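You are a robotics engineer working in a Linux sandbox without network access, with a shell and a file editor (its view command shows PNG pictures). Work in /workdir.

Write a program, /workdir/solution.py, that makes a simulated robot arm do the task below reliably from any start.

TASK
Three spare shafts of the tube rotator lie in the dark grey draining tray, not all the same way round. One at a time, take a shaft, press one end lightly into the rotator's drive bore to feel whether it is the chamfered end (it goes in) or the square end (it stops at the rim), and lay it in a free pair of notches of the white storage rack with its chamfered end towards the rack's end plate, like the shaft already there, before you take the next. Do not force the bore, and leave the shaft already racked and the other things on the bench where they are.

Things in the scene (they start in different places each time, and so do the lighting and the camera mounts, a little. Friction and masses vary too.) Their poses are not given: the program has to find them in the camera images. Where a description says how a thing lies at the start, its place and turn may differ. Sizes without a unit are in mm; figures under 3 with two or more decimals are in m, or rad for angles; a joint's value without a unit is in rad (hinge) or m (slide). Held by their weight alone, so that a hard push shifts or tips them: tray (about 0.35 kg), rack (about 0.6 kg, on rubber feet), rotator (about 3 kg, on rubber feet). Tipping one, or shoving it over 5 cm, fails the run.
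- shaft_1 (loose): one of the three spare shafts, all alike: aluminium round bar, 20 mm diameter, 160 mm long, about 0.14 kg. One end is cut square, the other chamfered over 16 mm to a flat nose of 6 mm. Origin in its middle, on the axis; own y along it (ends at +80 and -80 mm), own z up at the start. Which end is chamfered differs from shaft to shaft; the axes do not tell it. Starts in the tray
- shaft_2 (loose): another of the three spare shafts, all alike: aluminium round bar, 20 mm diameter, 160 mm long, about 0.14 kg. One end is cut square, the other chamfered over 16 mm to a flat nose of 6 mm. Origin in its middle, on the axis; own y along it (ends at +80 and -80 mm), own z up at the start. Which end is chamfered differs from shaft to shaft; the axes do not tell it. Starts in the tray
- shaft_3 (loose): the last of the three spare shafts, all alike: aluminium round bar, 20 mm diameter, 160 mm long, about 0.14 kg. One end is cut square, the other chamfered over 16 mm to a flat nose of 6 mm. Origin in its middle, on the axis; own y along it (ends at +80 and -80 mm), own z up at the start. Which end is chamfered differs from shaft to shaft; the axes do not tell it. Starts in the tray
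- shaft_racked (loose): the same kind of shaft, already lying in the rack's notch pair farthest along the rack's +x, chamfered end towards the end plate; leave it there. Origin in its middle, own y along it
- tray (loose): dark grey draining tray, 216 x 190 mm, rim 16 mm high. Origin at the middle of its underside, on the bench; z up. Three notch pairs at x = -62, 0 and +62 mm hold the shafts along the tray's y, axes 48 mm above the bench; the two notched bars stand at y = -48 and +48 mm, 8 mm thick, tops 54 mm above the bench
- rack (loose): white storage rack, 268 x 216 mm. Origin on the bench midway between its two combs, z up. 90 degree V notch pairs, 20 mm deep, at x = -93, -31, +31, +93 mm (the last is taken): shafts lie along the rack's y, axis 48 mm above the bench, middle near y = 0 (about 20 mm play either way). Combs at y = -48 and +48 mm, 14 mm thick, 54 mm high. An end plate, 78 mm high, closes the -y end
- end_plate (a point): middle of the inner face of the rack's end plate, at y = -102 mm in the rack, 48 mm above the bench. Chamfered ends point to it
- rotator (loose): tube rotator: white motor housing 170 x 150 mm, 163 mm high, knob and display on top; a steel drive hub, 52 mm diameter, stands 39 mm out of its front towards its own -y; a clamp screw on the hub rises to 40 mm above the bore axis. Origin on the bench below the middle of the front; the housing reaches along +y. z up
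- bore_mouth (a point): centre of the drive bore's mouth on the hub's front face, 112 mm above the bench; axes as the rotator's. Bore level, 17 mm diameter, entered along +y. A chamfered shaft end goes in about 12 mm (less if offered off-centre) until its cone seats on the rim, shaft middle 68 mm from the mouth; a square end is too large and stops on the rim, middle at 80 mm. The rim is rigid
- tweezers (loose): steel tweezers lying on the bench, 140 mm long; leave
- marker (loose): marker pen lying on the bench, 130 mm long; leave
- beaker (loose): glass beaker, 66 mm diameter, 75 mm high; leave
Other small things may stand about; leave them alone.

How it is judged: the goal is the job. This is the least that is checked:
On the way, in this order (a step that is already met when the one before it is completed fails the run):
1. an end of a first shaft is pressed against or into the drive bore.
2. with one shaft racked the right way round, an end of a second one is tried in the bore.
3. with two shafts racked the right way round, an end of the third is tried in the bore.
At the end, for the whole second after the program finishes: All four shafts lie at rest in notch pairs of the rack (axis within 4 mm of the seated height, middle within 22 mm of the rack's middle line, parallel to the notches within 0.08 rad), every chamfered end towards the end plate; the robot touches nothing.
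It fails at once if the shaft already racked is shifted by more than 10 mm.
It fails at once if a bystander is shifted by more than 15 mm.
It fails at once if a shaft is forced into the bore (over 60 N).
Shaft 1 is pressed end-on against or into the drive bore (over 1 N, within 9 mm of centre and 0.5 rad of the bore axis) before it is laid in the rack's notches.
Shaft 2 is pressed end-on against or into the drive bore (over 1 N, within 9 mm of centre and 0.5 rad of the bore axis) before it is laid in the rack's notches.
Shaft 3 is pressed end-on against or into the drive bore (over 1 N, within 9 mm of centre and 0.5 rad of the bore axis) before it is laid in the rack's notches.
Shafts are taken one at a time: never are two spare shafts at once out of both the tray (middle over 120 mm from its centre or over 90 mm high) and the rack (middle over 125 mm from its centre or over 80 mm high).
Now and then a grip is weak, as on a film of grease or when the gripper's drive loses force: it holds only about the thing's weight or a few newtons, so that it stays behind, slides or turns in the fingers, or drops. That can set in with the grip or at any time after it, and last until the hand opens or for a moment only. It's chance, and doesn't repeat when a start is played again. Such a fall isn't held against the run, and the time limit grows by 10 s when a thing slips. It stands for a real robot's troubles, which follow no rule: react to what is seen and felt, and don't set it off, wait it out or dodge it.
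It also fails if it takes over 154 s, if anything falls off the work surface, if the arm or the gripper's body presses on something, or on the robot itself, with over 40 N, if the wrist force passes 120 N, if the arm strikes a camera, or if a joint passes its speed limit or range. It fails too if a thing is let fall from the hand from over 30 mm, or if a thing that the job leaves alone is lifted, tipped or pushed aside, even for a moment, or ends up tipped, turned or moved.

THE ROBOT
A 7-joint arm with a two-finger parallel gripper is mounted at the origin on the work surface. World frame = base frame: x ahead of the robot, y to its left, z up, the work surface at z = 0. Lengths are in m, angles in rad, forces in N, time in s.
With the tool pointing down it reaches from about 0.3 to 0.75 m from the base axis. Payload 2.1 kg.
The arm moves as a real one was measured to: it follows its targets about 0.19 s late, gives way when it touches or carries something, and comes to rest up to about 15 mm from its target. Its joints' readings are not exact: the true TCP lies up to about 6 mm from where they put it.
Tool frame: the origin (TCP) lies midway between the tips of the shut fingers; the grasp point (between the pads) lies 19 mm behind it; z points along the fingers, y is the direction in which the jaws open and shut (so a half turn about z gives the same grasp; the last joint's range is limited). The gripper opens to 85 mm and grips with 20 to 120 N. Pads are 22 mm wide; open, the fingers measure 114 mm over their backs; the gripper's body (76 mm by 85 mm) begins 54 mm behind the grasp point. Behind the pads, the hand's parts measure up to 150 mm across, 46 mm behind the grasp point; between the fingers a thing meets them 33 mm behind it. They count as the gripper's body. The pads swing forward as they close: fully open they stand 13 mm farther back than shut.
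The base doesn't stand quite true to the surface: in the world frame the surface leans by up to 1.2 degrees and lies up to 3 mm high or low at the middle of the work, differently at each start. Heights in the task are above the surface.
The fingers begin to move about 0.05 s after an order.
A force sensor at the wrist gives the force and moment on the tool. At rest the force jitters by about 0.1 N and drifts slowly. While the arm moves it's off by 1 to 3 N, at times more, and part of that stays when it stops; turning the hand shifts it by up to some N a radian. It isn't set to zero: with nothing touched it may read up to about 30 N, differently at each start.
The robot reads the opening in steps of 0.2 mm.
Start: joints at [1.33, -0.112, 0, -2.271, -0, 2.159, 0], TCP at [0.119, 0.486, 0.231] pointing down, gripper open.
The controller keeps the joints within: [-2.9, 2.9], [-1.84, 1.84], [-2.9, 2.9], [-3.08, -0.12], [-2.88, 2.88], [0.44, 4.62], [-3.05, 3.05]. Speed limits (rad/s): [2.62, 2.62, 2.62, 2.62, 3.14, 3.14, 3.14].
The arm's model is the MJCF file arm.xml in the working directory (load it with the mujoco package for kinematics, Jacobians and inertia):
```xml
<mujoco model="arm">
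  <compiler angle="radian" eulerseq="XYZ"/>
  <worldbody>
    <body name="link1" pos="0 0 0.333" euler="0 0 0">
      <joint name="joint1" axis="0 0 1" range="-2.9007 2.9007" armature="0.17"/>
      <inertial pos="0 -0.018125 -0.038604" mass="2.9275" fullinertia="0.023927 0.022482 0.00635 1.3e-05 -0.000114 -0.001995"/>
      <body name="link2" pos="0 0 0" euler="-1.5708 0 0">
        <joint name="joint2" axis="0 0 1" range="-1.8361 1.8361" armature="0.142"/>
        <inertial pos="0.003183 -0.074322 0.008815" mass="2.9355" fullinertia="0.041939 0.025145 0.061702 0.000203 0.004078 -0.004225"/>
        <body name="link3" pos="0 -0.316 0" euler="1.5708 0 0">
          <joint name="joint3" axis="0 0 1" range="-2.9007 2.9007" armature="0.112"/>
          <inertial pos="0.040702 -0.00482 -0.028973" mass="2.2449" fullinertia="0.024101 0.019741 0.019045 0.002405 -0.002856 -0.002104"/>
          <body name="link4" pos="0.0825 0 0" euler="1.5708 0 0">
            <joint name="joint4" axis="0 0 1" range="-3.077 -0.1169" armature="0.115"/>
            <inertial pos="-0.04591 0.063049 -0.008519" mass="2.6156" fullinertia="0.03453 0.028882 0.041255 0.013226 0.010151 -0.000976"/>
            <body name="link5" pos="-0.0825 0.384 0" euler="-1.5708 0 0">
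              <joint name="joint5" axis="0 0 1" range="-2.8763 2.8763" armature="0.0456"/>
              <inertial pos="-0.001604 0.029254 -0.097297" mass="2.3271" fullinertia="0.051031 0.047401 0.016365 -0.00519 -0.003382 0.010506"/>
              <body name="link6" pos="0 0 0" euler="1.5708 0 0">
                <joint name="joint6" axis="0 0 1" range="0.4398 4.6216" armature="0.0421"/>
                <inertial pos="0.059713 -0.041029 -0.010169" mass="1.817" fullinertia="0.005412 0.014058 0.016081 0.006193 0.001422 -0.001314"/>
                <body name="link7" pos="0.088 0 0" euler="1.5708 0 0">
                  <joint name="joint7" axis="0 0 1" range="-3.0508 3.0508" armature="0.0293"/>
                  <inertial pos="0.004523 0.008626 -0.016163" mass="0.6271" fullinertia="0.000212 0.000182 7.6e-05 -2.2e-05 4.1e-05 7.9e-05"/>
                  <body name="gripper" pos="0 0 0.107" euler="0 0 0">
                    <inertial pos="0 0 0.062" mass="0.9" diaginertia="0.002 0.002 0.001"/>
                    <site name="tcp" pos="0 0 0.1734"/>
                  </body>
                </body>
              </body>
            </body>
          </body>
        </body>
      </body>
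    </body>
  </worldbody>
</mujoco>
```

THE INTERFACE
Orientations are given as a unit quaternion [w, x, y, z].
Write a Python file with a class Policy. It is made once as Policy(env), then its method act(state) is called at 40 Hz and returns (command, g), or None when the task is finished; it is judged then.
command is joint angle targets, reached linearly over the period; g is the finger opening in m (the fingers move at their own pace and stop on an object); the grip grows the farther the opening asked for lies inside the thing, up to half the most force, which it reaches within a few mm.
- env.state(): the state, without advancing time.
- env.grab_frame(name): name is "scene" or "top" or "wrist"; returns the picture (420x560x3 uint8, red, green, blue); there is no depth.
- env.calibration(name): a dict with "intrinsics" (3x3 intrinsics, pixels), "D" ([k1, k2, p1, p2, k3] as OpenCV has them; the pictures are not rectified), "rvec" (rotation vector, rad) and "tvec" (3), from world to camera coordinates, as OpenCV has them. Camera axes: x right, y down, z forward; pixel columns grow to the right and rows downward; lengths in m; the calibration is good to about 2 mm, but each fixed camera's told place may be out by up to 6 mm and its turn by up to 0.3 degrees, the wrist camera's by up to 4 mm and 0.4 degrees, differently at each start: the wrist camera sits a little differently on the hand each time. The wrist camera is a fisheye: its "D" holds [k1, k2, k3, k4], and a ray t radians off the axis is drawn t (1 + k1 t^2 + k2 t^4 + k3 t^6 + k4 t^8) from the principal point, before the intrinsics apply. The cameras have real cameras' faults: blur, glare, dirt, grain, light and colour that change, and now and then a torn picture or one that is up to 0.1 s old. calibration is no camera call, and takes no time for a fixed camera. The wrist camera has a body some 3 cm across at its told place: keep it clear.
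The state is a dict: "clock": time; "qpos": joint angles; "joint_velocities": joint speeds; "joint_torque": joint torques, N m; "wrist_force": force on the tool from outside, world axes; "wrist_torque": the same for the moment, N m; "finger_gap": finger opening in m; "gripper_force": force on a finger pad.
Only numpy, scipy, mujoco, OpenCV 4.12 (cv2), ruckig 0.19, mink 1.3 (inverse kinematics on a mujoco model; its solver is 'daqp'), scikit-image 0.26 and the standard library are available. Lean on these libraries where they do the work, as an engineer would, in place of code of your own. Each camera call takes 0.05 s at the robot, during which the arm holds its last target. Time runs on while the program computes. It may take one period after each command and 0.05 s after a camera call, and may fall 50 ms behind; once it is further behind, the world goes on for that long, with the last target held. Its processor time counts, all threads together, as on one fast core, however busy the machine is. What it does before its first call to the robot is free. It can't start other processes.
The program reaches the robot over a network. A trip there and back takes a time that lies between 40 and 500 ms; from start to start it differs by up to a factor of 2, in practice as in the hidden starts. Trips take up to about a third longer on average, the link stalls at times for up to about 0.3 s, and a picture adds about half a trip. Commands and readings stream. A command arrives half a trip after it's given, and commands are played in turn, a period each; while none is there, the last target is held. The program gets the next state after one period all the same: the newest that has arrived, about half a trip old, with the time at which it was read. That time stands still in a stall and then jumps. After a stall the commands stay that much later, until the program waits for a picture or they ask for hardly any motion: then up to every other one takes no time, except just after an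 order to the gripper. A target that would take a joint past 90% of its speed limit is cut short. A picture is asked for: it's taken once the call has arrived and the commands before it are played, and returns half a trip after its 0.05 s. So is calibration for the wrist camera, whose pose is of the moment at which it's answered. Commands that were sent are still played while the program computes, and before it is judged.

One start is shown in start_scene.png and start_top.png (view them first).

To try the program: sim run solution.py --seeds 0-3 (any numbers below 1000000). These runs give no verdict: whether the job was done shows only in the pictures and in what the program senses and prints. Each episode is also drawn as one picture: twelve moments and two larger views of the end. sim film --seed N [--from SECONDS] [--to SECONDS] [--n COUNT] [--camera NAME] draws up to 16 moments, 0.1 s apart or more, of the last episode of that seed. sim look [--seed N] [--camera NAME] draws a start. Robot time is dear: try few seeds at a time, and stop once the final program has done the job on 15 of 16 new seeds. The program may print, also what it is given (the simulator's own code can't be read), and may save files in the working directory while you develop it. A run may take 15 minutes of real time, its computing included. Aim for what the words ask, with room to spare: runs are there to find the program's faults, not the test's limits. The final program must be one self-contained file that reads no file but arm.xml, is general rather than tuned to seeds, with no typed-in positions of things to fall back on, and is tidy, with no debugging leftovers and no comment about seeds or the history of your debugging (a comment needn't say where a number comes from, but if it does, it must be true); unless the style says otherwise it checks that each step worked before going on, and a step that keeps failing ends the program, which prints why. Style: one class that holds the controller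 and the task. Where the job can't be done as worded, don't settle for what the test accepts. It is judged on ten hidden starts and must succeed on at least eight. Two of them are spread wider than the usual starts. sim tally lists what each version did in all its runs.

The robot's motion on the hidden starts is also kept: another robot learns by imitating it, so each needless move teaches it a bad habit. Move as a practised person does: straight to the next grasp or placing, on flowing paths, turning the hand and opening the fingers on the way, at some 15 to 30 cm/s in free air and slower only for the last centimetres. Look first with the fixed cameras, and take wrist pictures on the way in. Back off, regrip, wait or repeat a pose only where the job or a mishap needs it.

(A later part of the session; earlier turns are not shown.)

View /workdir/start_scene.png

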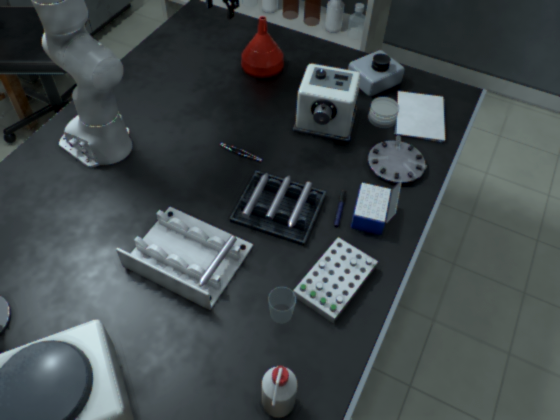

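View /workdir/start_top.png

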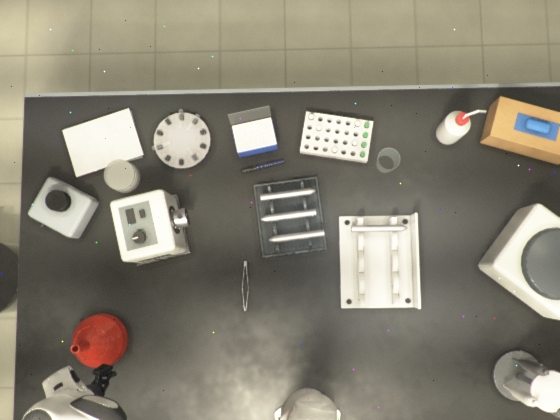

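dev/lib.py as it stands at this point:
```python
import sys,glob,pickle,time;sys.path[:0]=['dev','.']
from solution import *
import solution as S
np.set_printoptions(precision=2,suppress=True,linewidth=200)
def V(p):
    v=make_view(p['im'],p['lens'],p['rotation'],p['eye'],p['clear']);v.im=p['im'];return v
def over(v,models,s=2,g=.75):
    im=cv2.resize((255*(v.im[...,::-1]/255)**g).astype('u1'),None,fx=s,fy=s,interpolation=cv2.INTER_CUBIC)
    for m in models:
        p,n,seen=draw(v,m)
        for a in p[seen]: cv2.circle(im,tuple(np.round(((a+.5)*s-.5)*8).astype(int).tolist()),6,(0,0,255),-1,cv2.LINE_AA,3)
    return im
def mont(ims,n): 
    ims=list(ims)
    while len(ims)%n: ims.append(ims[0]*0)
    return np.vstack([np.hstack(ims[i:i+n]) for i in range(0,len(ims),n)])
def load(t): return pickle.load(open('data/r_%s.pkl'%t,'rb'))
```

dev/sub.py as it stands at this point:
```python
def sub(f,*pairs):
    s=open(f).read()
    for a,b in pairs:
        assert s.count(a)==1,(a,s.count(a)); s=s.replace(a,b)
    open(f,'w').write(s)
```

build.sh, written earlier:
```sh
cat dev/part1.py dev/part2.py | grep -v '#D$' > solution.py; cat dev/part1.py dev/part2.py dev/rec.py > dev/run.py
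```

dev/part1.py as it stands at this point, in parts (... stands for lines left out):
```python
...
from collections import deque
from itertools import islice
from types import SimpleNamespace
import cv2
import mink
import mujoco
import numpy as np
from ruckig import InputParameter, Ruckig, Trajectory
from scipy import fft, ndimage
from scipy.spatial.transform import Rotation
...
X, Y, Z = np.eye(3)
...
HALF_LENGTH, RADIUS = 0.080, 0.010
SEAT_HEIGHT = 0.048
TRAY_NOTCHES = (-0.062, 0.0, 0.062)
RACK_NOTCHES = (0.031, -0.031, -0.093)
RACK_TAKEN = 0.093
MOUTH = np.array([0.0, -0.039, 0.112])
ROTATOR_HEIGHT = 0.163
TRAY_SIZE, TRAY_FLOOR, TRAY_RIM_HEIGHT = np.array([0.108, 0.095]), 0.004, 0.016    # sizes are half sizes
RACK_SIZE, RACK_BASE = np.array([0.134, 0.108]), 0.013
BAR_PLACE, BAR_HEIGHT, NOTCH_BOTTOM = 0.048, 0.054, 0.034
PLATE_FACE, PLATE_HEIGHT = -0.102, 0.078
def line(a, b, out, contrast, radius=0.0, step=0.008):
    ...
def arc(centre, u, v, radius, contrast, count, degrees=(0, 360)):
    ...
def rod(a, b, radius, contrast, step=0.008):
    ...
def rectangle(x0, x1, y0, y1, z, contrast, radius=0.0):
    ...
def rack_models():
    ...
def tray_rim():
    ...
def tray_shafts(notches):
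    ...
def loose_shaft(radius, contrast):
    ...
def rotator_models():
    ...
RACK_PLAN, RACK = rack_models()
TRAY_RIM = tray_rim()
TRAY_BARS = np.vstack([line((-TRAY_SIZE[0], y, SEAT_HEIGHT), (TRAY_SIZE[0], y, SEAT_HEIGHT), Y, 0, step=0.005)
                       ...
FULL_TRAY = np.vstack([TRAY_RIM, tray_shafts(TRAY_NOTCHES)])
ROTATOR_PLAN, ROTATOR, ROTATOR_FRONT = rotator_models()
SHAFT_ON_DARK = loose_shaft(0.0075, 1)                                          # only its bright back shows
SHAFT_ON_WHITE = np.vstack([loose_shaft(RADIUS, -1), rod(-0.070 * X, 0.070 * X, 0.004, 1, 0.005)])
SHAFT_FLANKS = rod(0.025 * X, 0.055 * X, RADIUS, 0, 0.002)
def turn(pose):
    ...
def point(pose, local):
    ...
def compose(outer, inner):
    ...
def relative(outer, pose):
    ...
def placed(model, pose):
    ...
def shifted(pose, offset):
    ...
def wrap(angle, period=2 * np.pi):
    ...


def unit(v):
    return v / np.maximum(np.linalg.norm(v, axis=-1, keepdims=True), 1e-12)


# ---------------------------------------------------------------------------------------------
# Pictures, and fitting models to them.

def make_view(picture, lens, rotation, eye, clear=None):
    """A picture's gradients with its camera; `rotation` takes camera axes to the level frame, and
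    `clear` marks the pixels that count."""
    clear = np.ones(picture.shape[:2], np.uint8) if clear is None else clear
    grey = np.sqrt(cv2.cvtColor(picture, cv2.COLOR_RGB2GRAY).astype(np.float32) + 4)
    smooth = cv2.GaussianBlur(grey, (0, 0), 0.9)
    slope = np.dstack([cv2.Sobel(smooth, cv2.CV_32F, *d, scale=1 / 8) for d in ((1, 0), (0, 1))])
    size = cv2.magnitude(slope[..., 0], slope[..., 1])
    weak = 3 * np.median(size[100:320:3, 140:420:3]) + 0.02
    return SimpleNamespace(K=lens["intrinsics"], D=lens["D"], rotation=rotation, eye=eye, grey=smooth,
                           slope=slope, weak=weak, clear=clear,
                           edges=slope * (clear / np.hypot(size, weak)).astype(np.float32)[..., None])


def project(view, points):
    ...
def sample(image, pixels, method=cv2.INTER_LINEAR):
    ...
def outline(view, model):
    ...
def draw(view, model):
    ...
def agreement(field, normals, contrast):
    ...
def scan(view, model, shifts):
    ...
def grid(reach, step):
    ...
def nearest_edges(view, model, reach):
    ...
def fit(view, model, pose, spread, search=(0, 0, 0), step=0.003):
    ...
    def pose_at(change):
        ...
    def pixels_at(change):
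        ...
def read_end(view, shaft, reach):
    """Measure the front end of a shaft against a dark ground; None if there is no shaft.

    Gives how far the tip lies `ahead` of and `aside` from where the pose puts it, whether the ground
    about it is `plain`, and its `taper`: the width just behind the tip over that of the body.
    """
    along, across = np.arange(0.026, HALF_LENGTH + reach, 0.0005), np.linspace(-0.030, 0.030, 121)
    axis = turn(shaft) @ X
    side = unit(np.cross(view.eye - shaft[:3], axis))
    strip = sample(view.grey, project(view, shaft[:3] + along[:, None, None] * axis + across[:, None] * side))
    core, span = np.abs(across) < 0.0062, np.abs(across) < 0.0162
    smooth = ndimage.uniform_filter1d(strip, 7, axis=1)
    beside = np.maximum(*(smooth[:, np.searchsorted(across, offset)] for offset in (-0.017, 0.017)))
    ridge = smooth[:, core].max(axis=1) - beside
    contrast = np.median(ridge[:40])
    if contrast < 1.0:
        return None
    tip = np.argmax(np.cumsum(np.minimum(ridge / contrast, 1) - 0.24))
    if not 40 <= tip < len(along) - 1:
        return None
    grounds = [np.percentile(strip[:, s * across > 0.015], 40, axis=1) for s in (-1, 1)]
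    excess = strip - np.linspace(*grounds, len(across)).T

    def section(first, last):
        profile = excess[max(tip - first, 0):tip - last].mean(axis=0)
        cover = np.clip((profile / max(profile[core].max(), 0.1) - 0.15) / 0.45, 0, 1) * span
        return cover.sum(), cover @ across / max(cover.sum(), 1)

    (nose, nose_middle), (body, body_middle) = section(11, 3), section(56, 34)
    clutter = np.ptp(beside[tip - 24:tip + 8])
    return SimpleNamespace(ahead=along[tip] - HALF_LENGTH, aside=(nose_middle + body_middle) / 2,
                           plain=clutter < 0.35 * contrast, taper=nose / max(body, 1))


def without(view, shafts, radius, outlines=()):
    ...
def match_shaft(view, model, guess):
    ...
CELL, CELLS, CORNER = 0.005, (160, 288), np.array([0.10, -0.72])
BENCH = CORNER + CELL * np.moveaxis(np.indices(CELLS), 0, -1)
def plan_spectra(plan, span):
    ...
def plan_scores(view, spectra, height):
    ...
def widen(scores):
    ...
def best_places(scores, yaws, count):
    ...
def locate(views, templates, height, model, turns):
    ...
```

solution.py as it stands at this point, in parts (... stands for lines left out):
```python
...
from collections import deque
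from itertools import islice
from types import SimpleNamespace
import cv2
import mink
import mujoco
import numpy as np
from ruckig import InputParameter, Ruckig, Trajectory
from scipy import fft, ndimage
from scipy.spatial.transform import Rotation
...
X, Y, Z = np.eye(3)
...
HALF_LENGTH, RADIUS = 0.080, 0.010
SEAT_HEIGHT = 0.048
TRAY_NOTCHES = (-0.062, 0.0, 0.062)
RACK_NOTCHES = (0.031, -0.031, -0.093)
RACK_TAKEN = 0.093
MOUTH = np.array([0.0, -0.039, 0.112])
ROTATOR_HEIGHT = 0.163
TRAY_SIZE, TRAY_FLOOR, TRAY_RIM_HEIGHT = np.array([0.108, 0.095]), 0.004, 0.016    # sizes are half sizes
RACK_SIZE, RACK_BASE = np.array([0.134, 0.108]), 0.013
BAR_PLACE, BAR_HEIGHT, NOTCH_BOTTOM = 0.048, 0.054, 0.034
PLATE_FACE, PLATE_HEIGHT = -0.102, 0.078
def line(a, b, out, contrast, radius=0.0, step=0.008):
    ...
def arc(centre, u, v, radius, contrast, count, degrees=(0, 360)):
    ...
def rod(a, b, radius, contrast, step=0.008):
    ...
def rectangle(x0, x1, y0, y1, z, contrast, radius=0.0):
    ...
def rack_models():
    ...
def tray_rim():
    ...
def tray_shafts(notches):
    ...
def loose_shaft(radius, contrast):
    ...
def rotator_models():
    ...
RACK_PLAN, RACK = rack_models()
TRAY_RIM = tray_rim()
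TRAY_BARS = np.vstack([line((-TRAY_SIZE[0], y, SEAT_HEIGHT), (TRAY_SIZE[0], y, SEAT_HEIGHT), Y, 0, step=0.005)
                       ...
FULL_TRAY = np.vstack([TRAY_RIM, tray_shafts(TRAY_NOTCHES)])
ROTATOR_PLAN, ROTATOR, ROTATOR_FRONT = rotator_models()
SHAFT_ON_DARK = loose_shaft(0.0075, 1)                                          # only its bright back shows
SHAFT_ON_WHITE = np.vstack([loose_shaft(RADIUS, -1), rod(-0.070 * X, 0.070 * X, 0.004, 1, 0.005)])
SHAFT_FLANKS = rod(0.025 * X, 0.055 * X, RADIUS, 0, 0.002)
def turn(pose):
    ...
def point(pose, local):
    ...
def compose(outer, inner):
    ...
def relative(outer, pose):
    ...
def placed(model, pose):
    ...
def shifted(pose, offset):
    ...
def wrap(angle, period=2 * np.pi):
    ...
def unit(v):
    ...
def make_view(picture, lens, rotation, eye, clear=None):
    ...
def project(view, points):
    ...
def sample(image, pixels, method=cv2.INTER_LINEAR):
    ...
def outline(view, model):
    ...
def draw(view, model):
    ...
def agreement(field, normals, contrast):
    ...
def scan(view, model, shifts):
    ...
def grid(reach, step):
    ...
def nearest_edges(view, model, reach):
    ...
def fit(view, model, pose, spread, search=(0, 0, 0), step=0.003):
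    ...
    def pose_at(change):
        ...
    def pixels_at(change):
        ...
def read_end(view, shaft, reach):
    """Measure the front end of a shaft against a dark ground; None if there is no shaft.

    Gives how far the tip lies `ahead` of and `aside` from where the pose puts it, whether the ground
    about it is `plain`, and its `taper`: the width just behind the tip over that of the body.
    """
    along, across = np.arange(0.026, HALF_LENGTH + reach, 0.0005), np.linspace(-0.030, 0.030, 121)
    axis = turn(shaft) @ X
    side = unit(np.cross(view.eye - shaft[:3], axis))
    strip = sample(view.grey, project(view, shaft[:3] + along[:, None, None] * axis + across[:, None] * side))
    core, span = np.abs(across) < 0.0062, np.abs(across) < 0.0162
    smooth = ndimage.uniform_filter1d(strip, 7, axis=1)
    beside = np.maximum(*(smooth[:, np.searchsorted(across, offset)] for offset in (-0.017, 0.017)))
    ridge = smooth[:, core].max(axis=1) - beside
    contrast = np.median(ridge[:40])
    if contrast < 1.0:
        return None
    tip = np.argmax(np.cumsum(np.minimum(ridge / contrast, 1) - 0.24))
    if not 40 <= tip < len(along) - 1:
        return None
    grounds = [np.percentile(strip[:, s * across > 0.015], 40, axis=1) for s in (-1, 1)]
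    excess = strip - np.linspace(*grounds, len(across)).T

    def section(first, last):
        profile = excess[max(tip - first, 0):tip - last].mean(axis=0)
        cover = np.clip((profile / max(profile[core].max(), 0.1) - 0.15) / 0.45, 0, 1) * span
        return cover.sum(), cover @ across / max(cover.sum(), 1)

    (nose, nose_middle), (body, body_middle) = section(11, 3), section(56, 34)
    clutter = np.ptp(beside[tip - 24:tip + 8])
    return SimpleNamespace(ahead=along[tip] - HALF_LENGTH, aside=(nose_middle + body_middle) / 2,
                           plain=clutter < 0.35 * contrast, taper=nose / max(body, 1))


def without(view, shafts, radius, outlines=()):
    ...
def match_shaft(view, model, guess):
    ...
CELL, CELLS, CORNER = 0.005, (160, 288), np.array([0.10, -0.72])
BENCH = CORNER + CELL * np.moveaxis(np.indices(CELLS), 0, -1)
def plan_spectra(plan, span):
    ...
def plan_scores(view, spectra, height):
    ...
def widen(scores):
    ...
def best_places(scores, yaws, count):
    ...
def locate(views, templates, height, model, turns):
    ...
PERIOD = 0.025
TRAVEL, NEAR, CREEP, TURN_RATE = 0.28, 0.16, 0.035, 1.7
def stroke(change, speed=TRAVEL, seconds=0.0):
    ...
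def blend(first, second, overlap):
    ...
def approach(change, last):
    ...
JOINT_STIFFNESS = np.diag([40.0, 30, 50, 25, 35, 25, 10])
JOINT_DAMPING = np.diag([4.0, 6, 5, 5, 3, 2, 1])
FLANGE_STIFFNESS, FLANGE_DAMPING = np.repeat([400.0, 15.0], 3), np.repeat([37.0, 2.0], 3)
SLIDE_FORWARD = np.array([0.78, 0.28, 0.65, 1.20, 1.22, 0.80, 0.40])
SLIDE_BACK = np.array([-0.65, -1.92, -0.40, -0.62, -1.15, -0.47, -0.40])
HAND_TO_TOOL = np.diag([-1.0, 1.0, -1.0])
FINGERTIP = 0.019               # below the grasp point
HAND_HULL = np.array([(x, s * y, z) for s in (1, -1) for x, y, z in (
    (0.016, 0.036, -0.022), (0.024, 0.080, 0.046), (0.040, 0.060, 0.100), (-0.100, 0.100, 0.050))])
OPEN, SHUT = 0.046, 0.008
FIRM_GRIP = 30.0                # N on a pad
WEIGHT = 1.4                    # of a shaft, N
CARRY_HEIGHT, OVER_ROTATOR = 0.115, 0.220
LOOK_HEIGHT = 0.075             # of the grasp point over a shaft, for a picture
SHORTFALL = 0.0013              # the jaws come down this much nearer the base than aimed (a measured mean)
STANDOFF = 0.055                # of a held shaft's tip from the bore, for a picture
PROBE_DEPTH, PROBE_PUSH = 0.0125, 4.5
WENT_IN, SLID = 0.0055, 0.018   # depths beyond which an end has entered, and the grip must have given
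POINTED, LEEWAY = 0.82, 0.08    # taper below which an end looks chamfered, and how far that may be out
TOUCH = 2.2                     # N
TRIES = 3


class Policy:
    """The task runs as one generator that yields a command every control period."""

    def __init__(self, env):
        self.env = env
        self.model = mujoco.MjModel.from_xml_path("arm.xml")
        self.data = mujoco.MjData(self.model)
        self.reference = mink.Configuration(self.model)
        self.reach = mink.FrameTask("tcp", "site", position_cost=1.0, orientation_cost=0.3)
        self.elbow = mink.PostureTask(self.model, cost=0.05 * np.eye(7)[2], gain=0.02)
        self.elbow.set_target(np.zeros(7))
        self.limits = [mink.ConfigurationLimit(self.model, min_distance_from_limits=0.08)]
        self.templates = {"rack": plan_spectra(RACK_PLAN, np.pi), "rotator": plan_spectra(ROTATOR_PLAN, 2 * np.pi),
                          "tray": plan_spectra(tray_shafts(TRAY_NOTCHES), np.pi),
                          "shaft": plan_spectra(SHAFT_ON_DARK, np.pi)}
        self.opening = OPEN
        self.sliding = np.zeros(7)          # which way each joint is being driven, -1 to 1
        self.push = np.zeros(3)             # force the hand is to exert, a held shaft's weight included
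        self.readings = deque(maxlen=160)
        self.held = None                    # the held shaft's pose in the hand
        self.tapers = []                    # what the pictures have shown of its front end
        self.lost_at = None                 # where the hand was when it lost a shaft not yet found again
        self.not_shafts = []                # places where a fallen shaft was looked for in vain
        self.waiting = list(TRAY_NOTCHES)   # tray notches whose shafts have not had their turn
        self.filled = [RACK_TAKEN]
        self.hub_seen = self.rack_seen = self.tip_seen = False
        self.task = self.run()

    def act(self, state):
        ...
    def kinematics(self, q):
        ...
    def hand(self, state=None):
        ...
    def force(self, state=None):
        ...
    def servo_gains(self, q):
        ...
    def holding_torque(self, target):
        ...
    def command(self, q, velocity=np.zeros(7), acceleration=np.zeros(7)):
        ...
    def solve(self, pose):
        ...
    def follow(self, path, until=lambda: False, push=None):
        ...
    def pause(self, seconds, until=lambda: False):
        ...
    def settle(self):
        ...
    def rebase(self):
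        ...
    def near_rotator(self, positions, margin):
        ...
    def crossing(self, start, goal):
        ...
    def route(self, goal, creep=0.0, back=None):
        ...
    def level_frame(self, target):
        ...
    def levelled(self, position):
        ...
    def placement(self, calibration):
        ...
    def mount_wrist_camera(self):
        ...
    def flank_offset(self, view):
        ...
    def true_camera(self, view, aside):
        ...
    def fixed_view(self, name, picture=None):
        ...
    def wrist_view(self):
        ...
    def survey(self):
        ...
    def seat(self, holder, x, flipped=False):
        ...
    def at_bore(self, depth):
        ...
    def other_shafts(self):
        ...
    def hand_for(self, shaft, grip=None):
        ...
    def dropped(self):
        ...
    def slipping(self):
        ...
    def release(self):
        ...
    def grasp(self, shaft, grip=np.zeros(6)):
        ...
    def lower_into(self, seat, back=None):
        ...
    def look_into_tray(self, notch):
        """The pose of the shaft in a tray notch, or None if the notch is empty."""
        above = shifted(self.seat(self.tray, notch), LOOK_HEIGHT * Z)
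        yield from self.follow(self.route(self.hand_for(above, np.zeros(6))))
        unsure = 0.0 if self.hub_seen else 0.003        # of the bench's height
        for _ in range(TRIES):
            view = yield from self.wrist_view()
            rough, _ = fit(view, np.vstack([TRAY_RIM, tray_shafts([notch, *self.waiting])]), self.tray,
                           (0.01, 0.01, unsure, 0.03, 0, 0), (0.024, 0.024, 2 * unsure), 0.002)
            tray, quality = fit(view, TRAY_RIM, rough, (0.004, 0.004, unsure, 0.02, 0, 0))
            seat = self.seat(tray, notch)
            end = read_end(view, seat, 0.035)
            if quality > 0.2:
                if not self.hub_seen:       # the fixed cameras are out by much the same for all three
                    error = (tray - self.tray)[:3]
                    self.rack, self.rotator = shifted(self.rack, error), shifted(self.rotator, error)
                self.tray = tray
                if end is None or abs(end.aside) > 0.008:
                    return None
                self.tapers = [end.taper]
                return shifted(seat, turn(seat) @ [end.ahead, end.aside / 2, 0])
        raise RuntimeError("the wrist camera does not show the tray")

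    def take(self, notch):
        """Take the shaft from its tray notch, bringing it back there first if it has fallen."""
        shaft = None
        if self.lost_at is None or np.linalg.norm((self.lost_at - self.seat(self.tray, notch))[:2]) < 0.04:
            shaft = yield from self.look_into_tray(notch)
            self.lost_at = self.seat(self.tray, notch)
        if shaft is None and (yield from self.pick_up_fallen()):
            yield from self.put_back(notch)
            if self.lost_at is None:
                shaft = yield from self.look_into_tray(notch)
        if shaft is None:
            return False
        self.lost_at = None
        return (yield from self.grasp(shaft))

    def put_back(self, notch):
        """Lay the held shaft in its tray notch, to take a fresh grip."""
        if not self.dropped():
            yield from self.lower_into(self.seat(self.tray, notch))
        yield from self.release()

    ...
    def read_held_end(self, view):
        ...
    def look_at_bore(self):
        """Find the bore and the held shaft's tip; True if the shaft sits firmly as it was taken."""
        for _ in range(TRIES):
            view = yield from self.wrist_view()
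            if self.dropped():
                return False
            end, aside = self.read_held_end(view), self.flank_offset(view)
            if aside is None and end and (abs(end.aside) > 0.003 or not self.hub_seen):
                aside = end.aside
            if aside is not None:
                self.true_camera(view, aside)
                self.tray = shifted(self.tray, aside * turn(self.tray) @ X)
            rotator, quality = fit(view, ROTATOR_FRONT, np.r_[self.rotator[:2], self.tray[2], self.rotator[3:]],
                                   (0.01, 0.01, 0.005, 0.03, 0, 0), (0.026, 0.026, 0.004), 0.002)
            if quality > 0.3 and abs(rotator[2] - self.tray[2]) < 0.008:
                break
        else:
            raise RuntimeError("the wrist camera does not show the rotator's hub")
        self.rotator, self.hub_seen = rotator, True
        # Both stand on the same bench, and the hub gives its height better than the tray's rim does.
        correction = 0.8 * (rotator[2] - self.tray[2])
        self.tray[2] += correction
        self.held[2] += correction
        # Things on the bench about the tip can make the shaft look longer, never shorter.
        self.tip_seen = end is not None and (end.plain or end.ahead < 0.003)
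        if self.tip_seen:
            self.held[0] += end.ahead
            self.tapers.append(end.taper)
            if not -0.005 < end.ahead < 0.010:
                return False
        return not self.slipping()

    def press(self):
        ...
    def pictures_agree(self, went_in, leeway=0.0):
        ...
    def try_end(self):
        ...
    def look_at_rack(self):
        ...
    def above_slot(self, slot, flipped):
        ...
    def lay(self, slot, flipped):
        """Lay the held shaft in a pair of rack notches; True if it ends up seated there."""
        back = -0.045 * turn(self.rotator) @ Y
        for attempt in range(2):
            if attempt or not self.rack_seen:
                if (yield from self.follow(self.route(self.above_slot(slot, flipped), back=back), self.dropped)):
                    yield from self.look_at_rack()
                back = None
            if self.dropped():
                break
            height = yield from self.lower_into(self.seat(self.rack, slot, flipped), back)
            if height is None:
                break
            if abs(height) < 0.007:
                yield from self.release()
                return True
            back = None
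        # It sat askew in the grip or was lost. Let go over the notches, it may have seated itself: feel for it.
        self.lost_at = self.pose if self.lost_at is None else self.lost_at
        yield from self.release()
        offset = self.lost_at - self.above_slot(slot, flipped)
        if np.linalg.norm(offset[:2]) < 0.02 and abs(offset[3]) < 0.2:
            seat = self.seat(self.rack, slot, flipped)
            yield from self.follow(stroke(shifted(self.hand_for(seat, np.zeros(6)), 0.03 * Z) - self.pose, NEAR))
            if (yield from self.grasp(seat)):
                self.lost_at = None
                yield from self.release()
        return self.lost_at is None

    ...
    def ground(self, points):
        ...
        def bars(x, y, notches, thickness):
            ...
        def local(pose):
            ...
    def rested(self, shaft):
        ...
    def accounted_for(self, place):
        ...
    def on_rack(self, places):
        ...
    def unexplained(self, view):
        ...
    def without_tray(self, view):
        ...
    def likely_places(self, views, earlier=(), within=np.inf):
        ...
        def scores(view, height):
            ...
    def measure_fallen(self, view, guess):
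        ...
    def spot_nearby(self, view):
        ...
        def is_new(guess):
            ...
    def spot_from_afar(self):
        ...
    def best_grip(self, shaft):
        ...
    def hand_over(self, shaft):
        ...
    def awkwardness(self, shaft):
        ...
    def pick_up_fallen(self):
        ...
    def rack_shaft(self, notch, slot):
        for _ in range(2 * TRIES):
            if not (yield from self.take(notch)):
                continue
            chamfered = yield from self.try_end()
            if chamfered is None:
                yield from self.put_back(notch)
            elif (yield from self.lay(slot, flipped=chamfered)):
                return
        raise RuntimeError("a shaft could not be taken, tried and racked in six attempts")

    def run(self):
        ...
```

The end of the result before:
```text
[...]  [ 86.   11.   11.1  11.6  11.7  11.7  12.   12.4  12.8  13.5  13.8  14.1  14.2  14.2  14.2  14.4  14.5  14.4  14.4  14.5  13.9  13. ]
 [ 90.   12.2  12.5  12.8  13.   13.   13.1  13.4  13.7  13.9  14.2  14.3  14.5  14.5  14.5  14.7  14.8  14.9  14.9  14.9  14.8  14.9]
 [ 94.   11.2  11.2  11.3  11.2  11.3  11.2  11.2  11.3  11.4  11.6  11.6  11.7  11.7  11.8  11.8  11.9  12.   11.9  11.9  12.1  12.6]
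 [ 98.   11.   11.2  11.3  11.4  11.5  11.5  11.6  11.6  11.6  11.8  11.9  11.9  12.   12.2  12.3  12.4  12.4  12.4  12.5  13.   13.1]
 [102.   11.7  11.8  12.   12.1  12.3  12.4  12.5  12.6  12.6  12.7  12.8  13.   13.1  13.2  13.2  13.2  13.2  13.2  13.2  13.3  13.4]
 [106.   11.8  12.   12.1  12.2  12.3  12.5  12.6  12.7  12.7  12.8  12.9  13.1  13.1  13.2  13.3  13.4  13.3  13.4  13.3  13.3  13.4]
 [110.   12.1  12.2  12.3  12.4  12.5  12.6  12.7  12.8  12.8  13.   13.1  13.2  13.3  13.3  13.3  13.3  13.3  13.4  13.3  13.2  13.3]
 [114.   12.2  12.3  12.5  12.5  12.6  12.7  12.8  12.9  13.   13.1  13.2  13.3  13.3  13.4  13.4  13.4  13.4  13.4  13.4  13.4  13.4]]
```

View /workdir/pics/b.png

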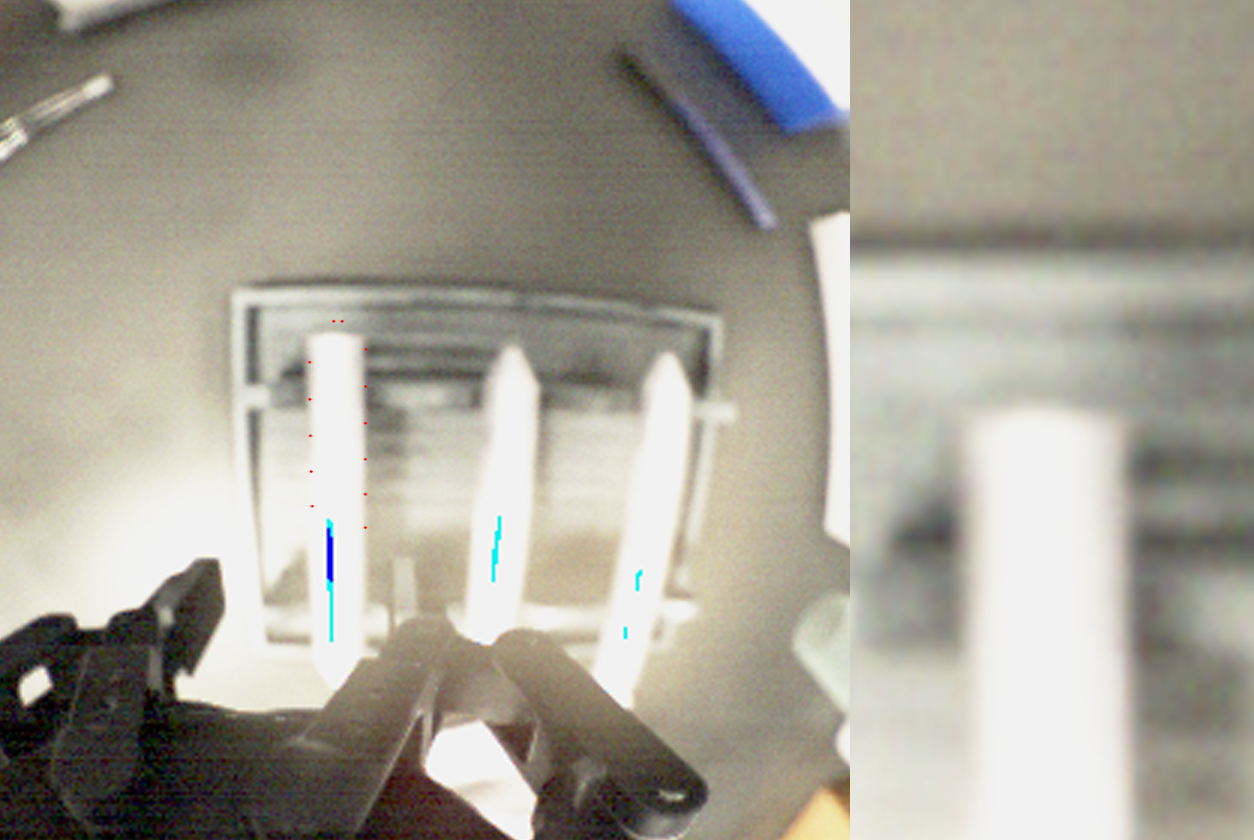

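```bash
cd /workdir && cat > dev/con.py <<'E'
from lib import *
def stats(v,seat):
    along, across = np.arange(0.026, HALF_LENGTH + .035, 0.0005), np.linspace(-0.030, 0.030, 121)
    axis = turn(seat) @ X;side = unit(np.cross(v.eye - seat[:3], axis))
    s = sample(v.grey, project(v, seat[:3] + along[:, None, None] * axis + across[:, None] * side))
    sm = ndimage.uniform_filter1d(s, 7, axis=1);core=sm[:,np.abs(across)<.0062].max(1)
    o=[]
    for off in(.017,.014):
        b=[sm[:, np.searchsorted(across, x)] for x in (-off,off)];r=core-np.maximum(*b)
        o+=[np.median(r[:40]),np.median(r[:68])]
    return o
full,empty,over_=[],[],[];P=S.Policy(None)
for f in sorted(glob.glob('data/r_*.pkl')):
    D=load(f[7:-4]);W=[p for p in D['pics'] if p['kind']=='wrist'];seen=set()
    for a,b in zip(W,W[1:]):
        loc=relative(a['tray'],a['pose'])
        if a['held'] is None and abs(a['pose'][2]-.123)<.012 and abs(loc[1])<.02 and abs(loc[0])<.08:
            n=min(TRAY_NOTCHES,key=lambda n:abs(n-loc[0]))
            if n in seen: continue
            seen.add(n);v=V(a);seat=P.seat(b['tray'],n);full.append(stats(v,seat))
            if n>-.01: empty.append(stats(v,P.seat(b['tray'],n-.062)))
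            e0=read_end(v,seat,.035);row=[]
            for g in(1.5,2.2,3):
                w=V(dict(a,im=np.clip(a['im']*float(g),0,245).astype('u1')));e=read_end(w,seat,.035)
                row+=[stats(w,seat)[1],(e.ahead-e0.ahead)*1e3 if e and e0 else np.nan,e.taper-e0.taper if e and e0 else np.nan]
            over_.append(row)
full,empty=np.array(full),np.array(empty)
print('full',np.sort(full,0)[:6]);print('empty',np.sort(empty,0)[-6:],len(empty));print(np.array(over_))
E
python dev/con.py
```

```text
full [[0.98 1.95 0.98 1.99]
 [2.81 3.05 2.77 3.18]
 [2.96 3.28 2.99 3.45]
 [3.51 3.44 3.48 3.51]
 [3.52 3.54 3.6  3.59]
 [3.62 3.63 3.65 3.67]]
empty [[0.48 0.23 0.36 0.07]
 [0.54 0.26 0.38 0.13]
 [0.55 0.33 0.54 0.19]
 [0.71 0.43 0.63 0.41]
 [0.79 0.46 0.8  0.5 ]
 [0.96 0.6  0.81 0.52]] 44
[[  4.16   0.5    0.03   1.78  -1.     0.4    0.04    nan    nan]
 [  4.03   1.    -0.05   1.62   2.    -0.05   0.03    nan    nan]
 [  4.01   0.5   -0.04   1.6    1.5   -0.03   0.      nan    nan]
 [  7.83   0.     0.06   6.97   0.     0.04   5.53  -2.    -0.03]
 [  8.07   0.     0.06   7.09   0.     0.06   5.68  -2.     0.12]
 [  5.8    0.     0.06   4.53   0.     0.08   2.68  -0.5    0.15]
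 [  6.86   0.     0.03   5.84   0.5    0.     4.21   0.     0.05]
 [  7.04   0.     0.06   6.24   0.     0.1    4.68   0.     0.15]
 [  6.39   0.     0.03   5.13   0.     0.02   3.38   0.5   -0.  ]
 [  3.79   0.     0.13   1.35 -13.     0.01   0.01    nan    nan]
 [  3.58   1.    -0.04   1.09    nan    nan   0.      nan    nan]
 [  3.15   1.    -0.04   0.57    nan    nan   0.      nan    nan]
 [  4.32   0.5   -0.06   1.97   1.    -0.04   0.08    nan    nan]
 [  4.04   0.     0.     2.71   0.5   -0.02   0.68    nan    nan]
 [  4.09   0.    -0.     2.64   0.5   -0.19   0.56    nan    nan]
 [  7.18   0.     0.05   6.62   0.5    0.07   5.13   0.5    0.09]
 [  8.33   0.     0.05   8.08   0.5   -0.01   6.85 -32.5    0.23]
 [  7.71  -0.5    0.09   7.38  -0.5    0.09   6.01  -4.5    0.18]
 [  4.9    0.     0.03   2.68    nan    nan   0.57    nan    nan]
 [  5.13   0.    -0.12   2.96 -44.    -0.24   0.89    nan    nan]
 [  5.25   0.5   -0.07   3.1  -40.     0.35   1.06    nan    nan]
 [  3.09   0.5   -0.07   0.51    nan    nan   0.      nan    nan]
 [  3.54   0.5   -0.08   1.02    nan    nan   0.02    nan    nan]
 [  3.69   0.5   -0.05   1.22    nan    nan   0.02    nan    nan]
 [  3.26   2.    -0.03   0.74    nan    nan   0.      nan    nan]
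 [  3.56   1.     0.15   1.12  -3.     0.61   0.      nan    nan]
 [  3.45   1.    -0.08   0.92    nan    nan   0.      nan    nan]
 [  4.67   1.    -0.19   2.4    2.    -0.27   0.47    nan    nan]
 [  2.95   1.5   -0.3    0.33    nan    nan   0.      nan    nan]
 [  3.26   1.    -0.13   0.68    nan    nan   0.      nan    nan]
 [  5.48   0.5   -0.08   3.44   1.5   -0.16   1.4    1.5   -0.13]
 [  6.     0.5   -0.09   4.03   1.    -0.14   2.09   1.5   -0.15]
 [  6.46   0.5   -0.05   4.59   1.5   -0.03   2.75   2.     0.07]
 [  2.8    0.5   -0.07   0.34    nan    nan   0.      nan    nan]
 [  2.76   0.5   -0.01   0.27    nan    nan   0.      nan    nan]
 [  2.79   0.5   -0.07   0.35    nan    nan   0.      nan    nan]
 [  0.39    nan    nan   0.      nan    nan   0.      nan    nan]
 [  4.15 -23.     0.44   1.81    nan    nan   0.33    nan    nan]
 [  4.45 -32.     0.07   2.19    nan    nan   0.56    nan    nan]
 [  4.29 -32.     0.38   1.95    nan    nan   0.28    nan    nan]
 [  0.04    nan    nan   0.      nan    nan   0.      nan    nan]
 [  7.46   0.5   -0.05   5.84   0.5   -0.07   4.21 -18.     1.15]
 [  6.91   0.    -0.06   5.17   0.5   -0.1    3.43 -18.     1.25]
 [  5.74   0.5    0.01   3.75   0.5    0.01   1.76   1.    -0.  ]
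 [  7.25   0.     0.06   5.57   0.     0.15   3.9   -5.5    0.17]
 [  8.06   0.     0.01   6.55   0.     0.01   5.04 -25.     0.4 ]
 [  8.01   0.    -0.     6.49   1.    -0.05   4.98  -5.5    0.23]
 [  2.18   1.     0.01   0.07    nan    nan   0.      nan    nan]
 [  2.27   1.    -0.03   0.06    nan    nan   0.      nan    nan]
 [  2.88   0.5   -0.02   0.43    nan    nan   0.      nan    nan]
 [  2.53   2.    -0.02   0.18    nan    nan   0.      nan    nan]
 [  2.29   0.5    0.12   0.08    nan    nan   0.      nan    nan]
 [  2.09   1.5    0.22   0.04    nan    nan   0.      nan    nan]
 [  3.57   0.5    0.01   1.07   0.     0.08   0.      nan    nan]
 [  3.65   0.5   -0.02   1.16   1.    -0.     0.01    nan    nan]
 [  3.81   0.5   -0.01   1.36   1.     0.04   0.02    nan    nan]
 [  6.24   0.    -0.02   4.34   0.5   -0.04   2.46   1.    -0.02]
 [  6.27   0.     0.04   4.5    0.5    0.01   2.64  -1.     0.07]
 [  6.41   0.    -0.07   4.74   1.    -0.11   2.94   1.5   -0.12]
 [  5.67   0.5   -0.04   3.61   1.     0.02   1.61    nan    nan]
 [  5.58   0.5   -0.1    3.5    1.5   -0.19   1.47    nan    nan]
 [  5.88   1.5   -0.06   3.87   2.5   -0.01   1.91   3.5    0.35]
 [  3.7    0.     0.07   1.22 -10.5    0.65   0.      nan    nan]
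 [  3.33   2.    -0.13   0.77    nan    nan   0.      nan    nan]
 [  3.55   1.5   -0.21   1.04    nan    nan   0.      nan    nan]
 [  1.35   1.5    0.01   0.      nan    nan   0.      nan    nan]
 [  0.87    nan    nan   0.      nan    nan   0.      nan    nan]
 [  1.11   1.    -0.15   0.      nan    nan   0.      nan    nan]]
```

```bash
cd /workdir && python - <<'E'
import sys;sys.path.insert(0,'dev')
from sub import sub
sub('dev/part1.py',
('''    beside = np.maximum(*(smooth[:, np.searchsorted(across, offset)] for offset in (-0.017, 0.017)))
    ridge = smooth[:, core].max(axis=1) - beside
    contrast = np.median(ridge[:40])
''','''    sides, back = smooth[:, np.searchsorted(across, (-0.017, 0.017))], smooth[:, core].max(axis=1)
    beside, sure = sides.max(axis=1), along < 0.060
    # Where the picture is burnt out, the ground on one side may be as white as the shaft.
    burnt = (back > BURNT_OUT) & (back > np.median(back[sure]) - 0.2)
    ridge = back - np.where(burnt, sides.min(axis=1), beside)
    contrast = np.median(ridge[sure])
'''),
('''def make_view(''','''BURNT_OUT = 15.0        # on the square-root grey scale of the views


def make_view('''))
s=open('dev/part1.py').read().replace("models to them.\n\nBURNT_OUT","models to them.\n\nBURNT_OUT");open('dev/part1.py','w').write(s)
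E
sh dev/build.sh; cat > dev/con2.py <<'E'
from lib import *
import importlib.util
sp=importlib.util.spec_from_file_location('o','old/v12.py');O=importlib.util.module_from_spec(sp);sp.loader.exec_module(O)
P=S.Policy(None);res=[];emp=[];hand=[]
for f in sorted(glob.glob('data/r_*.pkl')):
    D=load(f[7:-4]);W=[p for p in D['pics'] if p['kind']=='wrist'];seen=set()
    for a,b in zip(W,W[1:]):
        loc=relative(a['tray'],a['pose'])
        if a['held'] is None and abs(a['pose'][2]-.123)<.012 and abs(loc[1])<.02 and abs(loc[0])<.08:
            n=min(TRAY_NOTCHES,key=lambda n:abs(n-loc[0]))
            if n in seen: continue
            seen.add(n);v=V(a);seat=P.seat(b['tray'],n);e0=O.read_end(v,seat,.035);row=[]
            if e0 is None: print(f,read_end(v,seat,.035),[read_end(v,P.seat(b['tray'],k),.035) for k in(0,.062)]);continue
            er=[]
            for g in(1,1.5,2.2):
                w=V(dict(a,im=np.clip(a['im']*float(g),0,245 if g>1 else 255).astype('u1')))
                for F in(O.read_end,read_end):
                    e=F(w,seat,.035);row.append((e.ahead-e0.ahead)*1e3 if e else np.nan)
                    if n>-.01: er.append(F(w,P.seat(b['tray'],n-.062),.035) is not None)
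            res.append(row)
            if er: emp.append(er)
        elif a['held'] is not None and np.linalg.norm(a['pose'][:2]-a['rotator'][:2])<.22:
            sh=compose(a['pose'],a['held']);v=V(a);e0,e=O.read_end(v,sh,.04),read_end(v,sh,.04)
            if e0: hand.append([(e.ahead-e0.ahead)*1e3,e.taper-e0.taper,int(e.plain)-int(e0.plain)])
r=np.array(res);print('old/new per gain: none',np.isnan(r).sum(0),'wrong',(np.abs(r)>4).sum(0),'of',len(r));print(np.nanmax(np.abs(r[:,1])));print('false on empty',np.sum(emp,0),len(emp))
print(np.min(hand,0),np.max(hand,0))
E
python dev/con2.py
```

```text
data/r_415_30.pkl namespace(ahead=np.float64(-0.006499999999999964), aside=np.float64(0.0010763642535660633), plain=np.False_, taper=np.float32(1.0444618)) [namespace(ahead=np.float64(-0.007999999999999965), aside=np.float64(-0.0011549314899223033), plain=np.False_, taper=np.float32(0.60469157)), namespace(ahead=np.float64(-0.004999999999999963), aside=np.float64(-0.0018516758936152863), plain=np.False_, taper=np.float32(0.4717071))]
old/new per gain: none [ 0  0  2  0 28 15] wrong [ 0  0  3  4  4 11] of 67
1.0000000000000009
false on empty [0 0 0 1 0 4] 44
[-2.   -0.02  0.  ] [0.  0.2 1. ]
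```

```bash
cd /workdir && python - <<'E'
import sys;sys.path.insert(0,'dev')
from sub import sub
sub('dev/part1.py',
('''    sides, back = smooth[:, np.searchsorted(across, (-0.017, 0.017))], smooth[:, core].max(axis=1)
    beside, sure = sides.max(axis=1), along < 0.060
    # Where the picture is burnt out, the ground on one side may be as white as the shaft.
    burnt = (back > BURNT_OUT) & (back > np.median(back[sure]) - 0.2)
    ridge = back - np.where(burnt, sides.min(axis=1), beside)
    contrast = np.median(ridge[sure])
''','''    beside = smooth[:, np.searchsorted(across, (-0.017, 0.017))].max(axis=1)
    ridge = smooth[:, core].max(axis=1) - beside
    contrast = np.median(ridge[along < 0.060])
'''),
('''BURNT_OUT = 15.0        # on the square-root grey scale of the views


''',''),
("against a dark ground; None if there is no shaft.","against a darker ground; None if no shaft stands out."))
sub('dev/part2.py',
('''        """The pose of the shaft in a tray notch, or None if the notch is empty."""
''','''        """The pose of the shaft in a tray notch, or None if a shaft that was lost does not show there.

        If glare hides the end of one that must be there, it is measured in the hand later.
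        """
'''),
('''                if end is None or abs(end.aside) > 0.008:
                    return None
''','''                if end is None or abs(end.aside) > 0.008 or abs(end.ahead) > 0.028:
                    self.tapers = []
                    return seat if self.lost_at is None else None
'''),
('''            shaft = yield from self.look_into_tray(notch)
            self.lost_at = self.seat(self.tray, notch)
''','''            shaft = yield from self.look_into_tray(notch)
'''),
('''        self.lost_at = None
        return (yield from self.grasp(shaft))
''','''        self.lost_at = None if (yield from self.grasp(shaft)) else shaft
        return self.lost_at is None
'''),
('''            yield from self.lower_into(self.seat(self.tray, notch))
''','''            height = yield from self.lower_into(self.seat(self.tray, notch))
            if height is not None and abs(height) > SEATED:
                self.lost_at = self.pose
'''),
("            if abs(height) < 0.007:","            if abs(height) < SEATED:"),
("TOUCH = 2.2 ","SEATED = 0.007                  # how far from the seat's height a lowered shaft may bear\nTOUCH = 2.2 "),
('''        """Find the bore and the held shaft's tip; True if the shaft sits firmly as it was taken."""''',
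 '''        """Find the bore and the held shaft's tip; True if the tip is known and has kept its place."""'''),
('''        if self.tip_seen:
            self.held[0] += end.ahead
            self.tapers.append(end.taper)
            if not -0.005 < end.ahead < 0.010:
                return False
        return not self.slipping()
''','''        if self.tip_seen:
            self.held[0] += end.ahead
            if self.tapers and not -0.005 < end.ahead < 0.010:
                return False
            self.tapers.append(end.taper)
        return bool(self.tapers) and not self.slipping()
'''),
('''        for _ in range(2 * TRIES):
            if not (yield from self.take(notch)):
                continue
''','''        for attempt in range(2 * TRIES):
            if not (yield from self.take(notch)):
                continue
            if attempt == 2:        # the tray's pictures may be what misleads: go by those at the bore
                self.tapers = []
'''))
E
sh dev/build.sh; python dev/con2.py; sed -n '/def look_into_tray/,/def press/p' solution.py
```

```text
data/r_415_30.pkl namespace(ahead=np.float64(-0.005499999999999963), aside=np.float64(0.0011189102412323447), plain=np.False_, taper=np.float32(1.0376972)) [namespace(ahead=np.float64(-0.007999999999999965), aside=np.float64(-0.0011549314899223033), plain=np.False_, taper=np.float32(0.60469157)), namespace(ahead=np.float64(-0.0024999999999999606), aside=np.float64(-0.0015415074158852033), plain=np.False_, taper=np.float32(0.40393725))]
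old/new per gain: none [ 0  0  2  2 28 24] wrong [0 0 3 3 4 5] of 67
0.5000000000000004
false on empty [0 0 0 0 0 0] 44
[-0.5  -0.01  0.  ] [0.5  0.04 1.  ]
    def look_into_tray(self, notch):
        """The pose of the shaft in a tray notch, or None if a shaft that was lost does not show there.

        If glare hides the end of one that must be there, it is measured in the hand later.
        """
        above = shifted(self.seat(self.tray, notch), LOOK_HEIGHT * Z)
        yield from self.follow(self.route(self.hand_for(above, np.zeros(6))))
        unsure = 0.0 if self.hub_seen else 0.003        # of the bench's height
        for _ in range(TRIES):
            view = yield from self.wrist_view()
            rough, _ = fit(view, np.vstack([TRAY_RIM, tray_shafts([notch, *self.waiting])]), self.tray,
                           (0.01, 0.01, unsure, 0.03, 0, 0), (0.024, 0.024, 2 * unsure), 0.002)
            tray, quality = fit(view, TRAY_RIM, rough, (0.004, 0.004, unsure, 0.02, 0, 0))
            seat = self.seat(tray, notch)
            end = read_end(view, seat, 0.035)
            if quality > 0.2:
                if not self.hub_seen:       # the fixed cameras are out by much the same for all three
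                    error = (tray - self.tray)[:3]
                    self.rack, self.rotator = shifted(self.rack, error), shifted(self.rotator, error)
                self.tray = tray
                if end is None or abs(end.aside) > 0.008 or abs(end.ahead) > 0.028:
                    self.tapers = []
                    return seat if self.lost_at is None else None
                self.tapers = [end.taper]
                return shifted(seat, turn(seat) @ [end.ahead, end.aside / 2, 0])
        raise RuntimeError("the wrist camera does not show the tray")

    def take(self, notch):
        """Take the shaft from its tray notch, bringing it back there first if it has fallen."""
        shaft = None
        if self.lost_at is None or np.linalg.norm((self.lost_at - self.seat(self.tray, notch))[:2]) < 0.04:
            shaft = yield from self.look_into_tray(notch)
        if shaft is None and (yield from self.pick_up_fallen()):
            yield from self.put_back(notch)
            if self.lost_at is None:
                shaft = yield from self.look_into_tray(notch)
        if shaft is None:
            return False
        self.lost_at = None if (yield from self.grasp(shaft)) else shaft
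        return self.lost_at is None

    def put_back(self, notch):
        """Lay the held shaft in its tray notch, to take a fresh grip."""
        if not self.dropped():
            height = yield from self.lower_into(self.seat(self.tray, notch))
            if height is not None and abs(height) > SEATED:
                self.lost_at = self.pose
        yield from self.release()

    # ----- trying an end in the bore -----

    def read_held_end(self, view):
        """Measure the held shaft's front end, unless a shaft in the tray shows just behind it."""
        shaft = compose(self.pose, self.held)
        sight = point(shaft, HALF_LENGTH * X) - view.eye
        behind = view.eye + sight * (self.tray[2] + SEAT_HEIGHT - view.eye[2]) / sight[2]
        x, y, _ = (behind - self.tray[:3]) @ turn(self.tray)
        if abs(y) < 0.13 and any(abs(x - notch) < 0.045 for notch in self.waiting):
            return None
        return read_end(view, shaft, 0.04)

    def look_at_bore(self):
        """Find the bore and the held shaft's tip; True if the tip is known and has kept its place."""
        for _ in range(TRIES):
            view = yield from self.wrist_view()
            if self.dropped():
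                return False
            end, aside = self.read_held_end(view), self.flank_offset(view)
            if aside is None and end and (abs(end.aside) > 0.003 or not self.hub_seen):
                aside = end.aside
            if aside is not None:
                self.true_camera(view, aside)
                self.tray = shifted(self.tray, aside * turn(self.tray) @ X)
            rotator, quality = fit(view, ROTATOR_FRONT, np.r_[self.rotator[:2], self.tray[2], self.rotator[3:]],
                                   (0.01, 0.01, 0.005, 0.03, 0, 0), (0.026, 0.026, 0.004), 0.002)
            if quality > 0.3 and abs(rotator[2] - self.tray[2]) < 0.008:
                break
        else:
            raise RuntimeError("the wrist camera does not show the rotator's hub")
        self.rotator, self.hub_seen = rotator, True
        # Both stand on the same bench, and the hub gives its height better than the tray's rim does.
        correction = 0.8 * (rotator[2] - self.tray[2])
        self.tray[2] += correction
        self.held[2] += correction
        # Things on the bench about the tip can make the shaft look longer, never shorter.
        self.tip_seen = end is not None and (end.plain or end.ahead < 0.003)
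        if self.tip_seen:
            self.held[0] += end.ahead
            if self.tapers and not -0.005 < end.ahead < 0.010:
                return False
            self.tapers.append(end.taper)
        return bool(self.tapers) and not self.slipping()

    def press(self):
```

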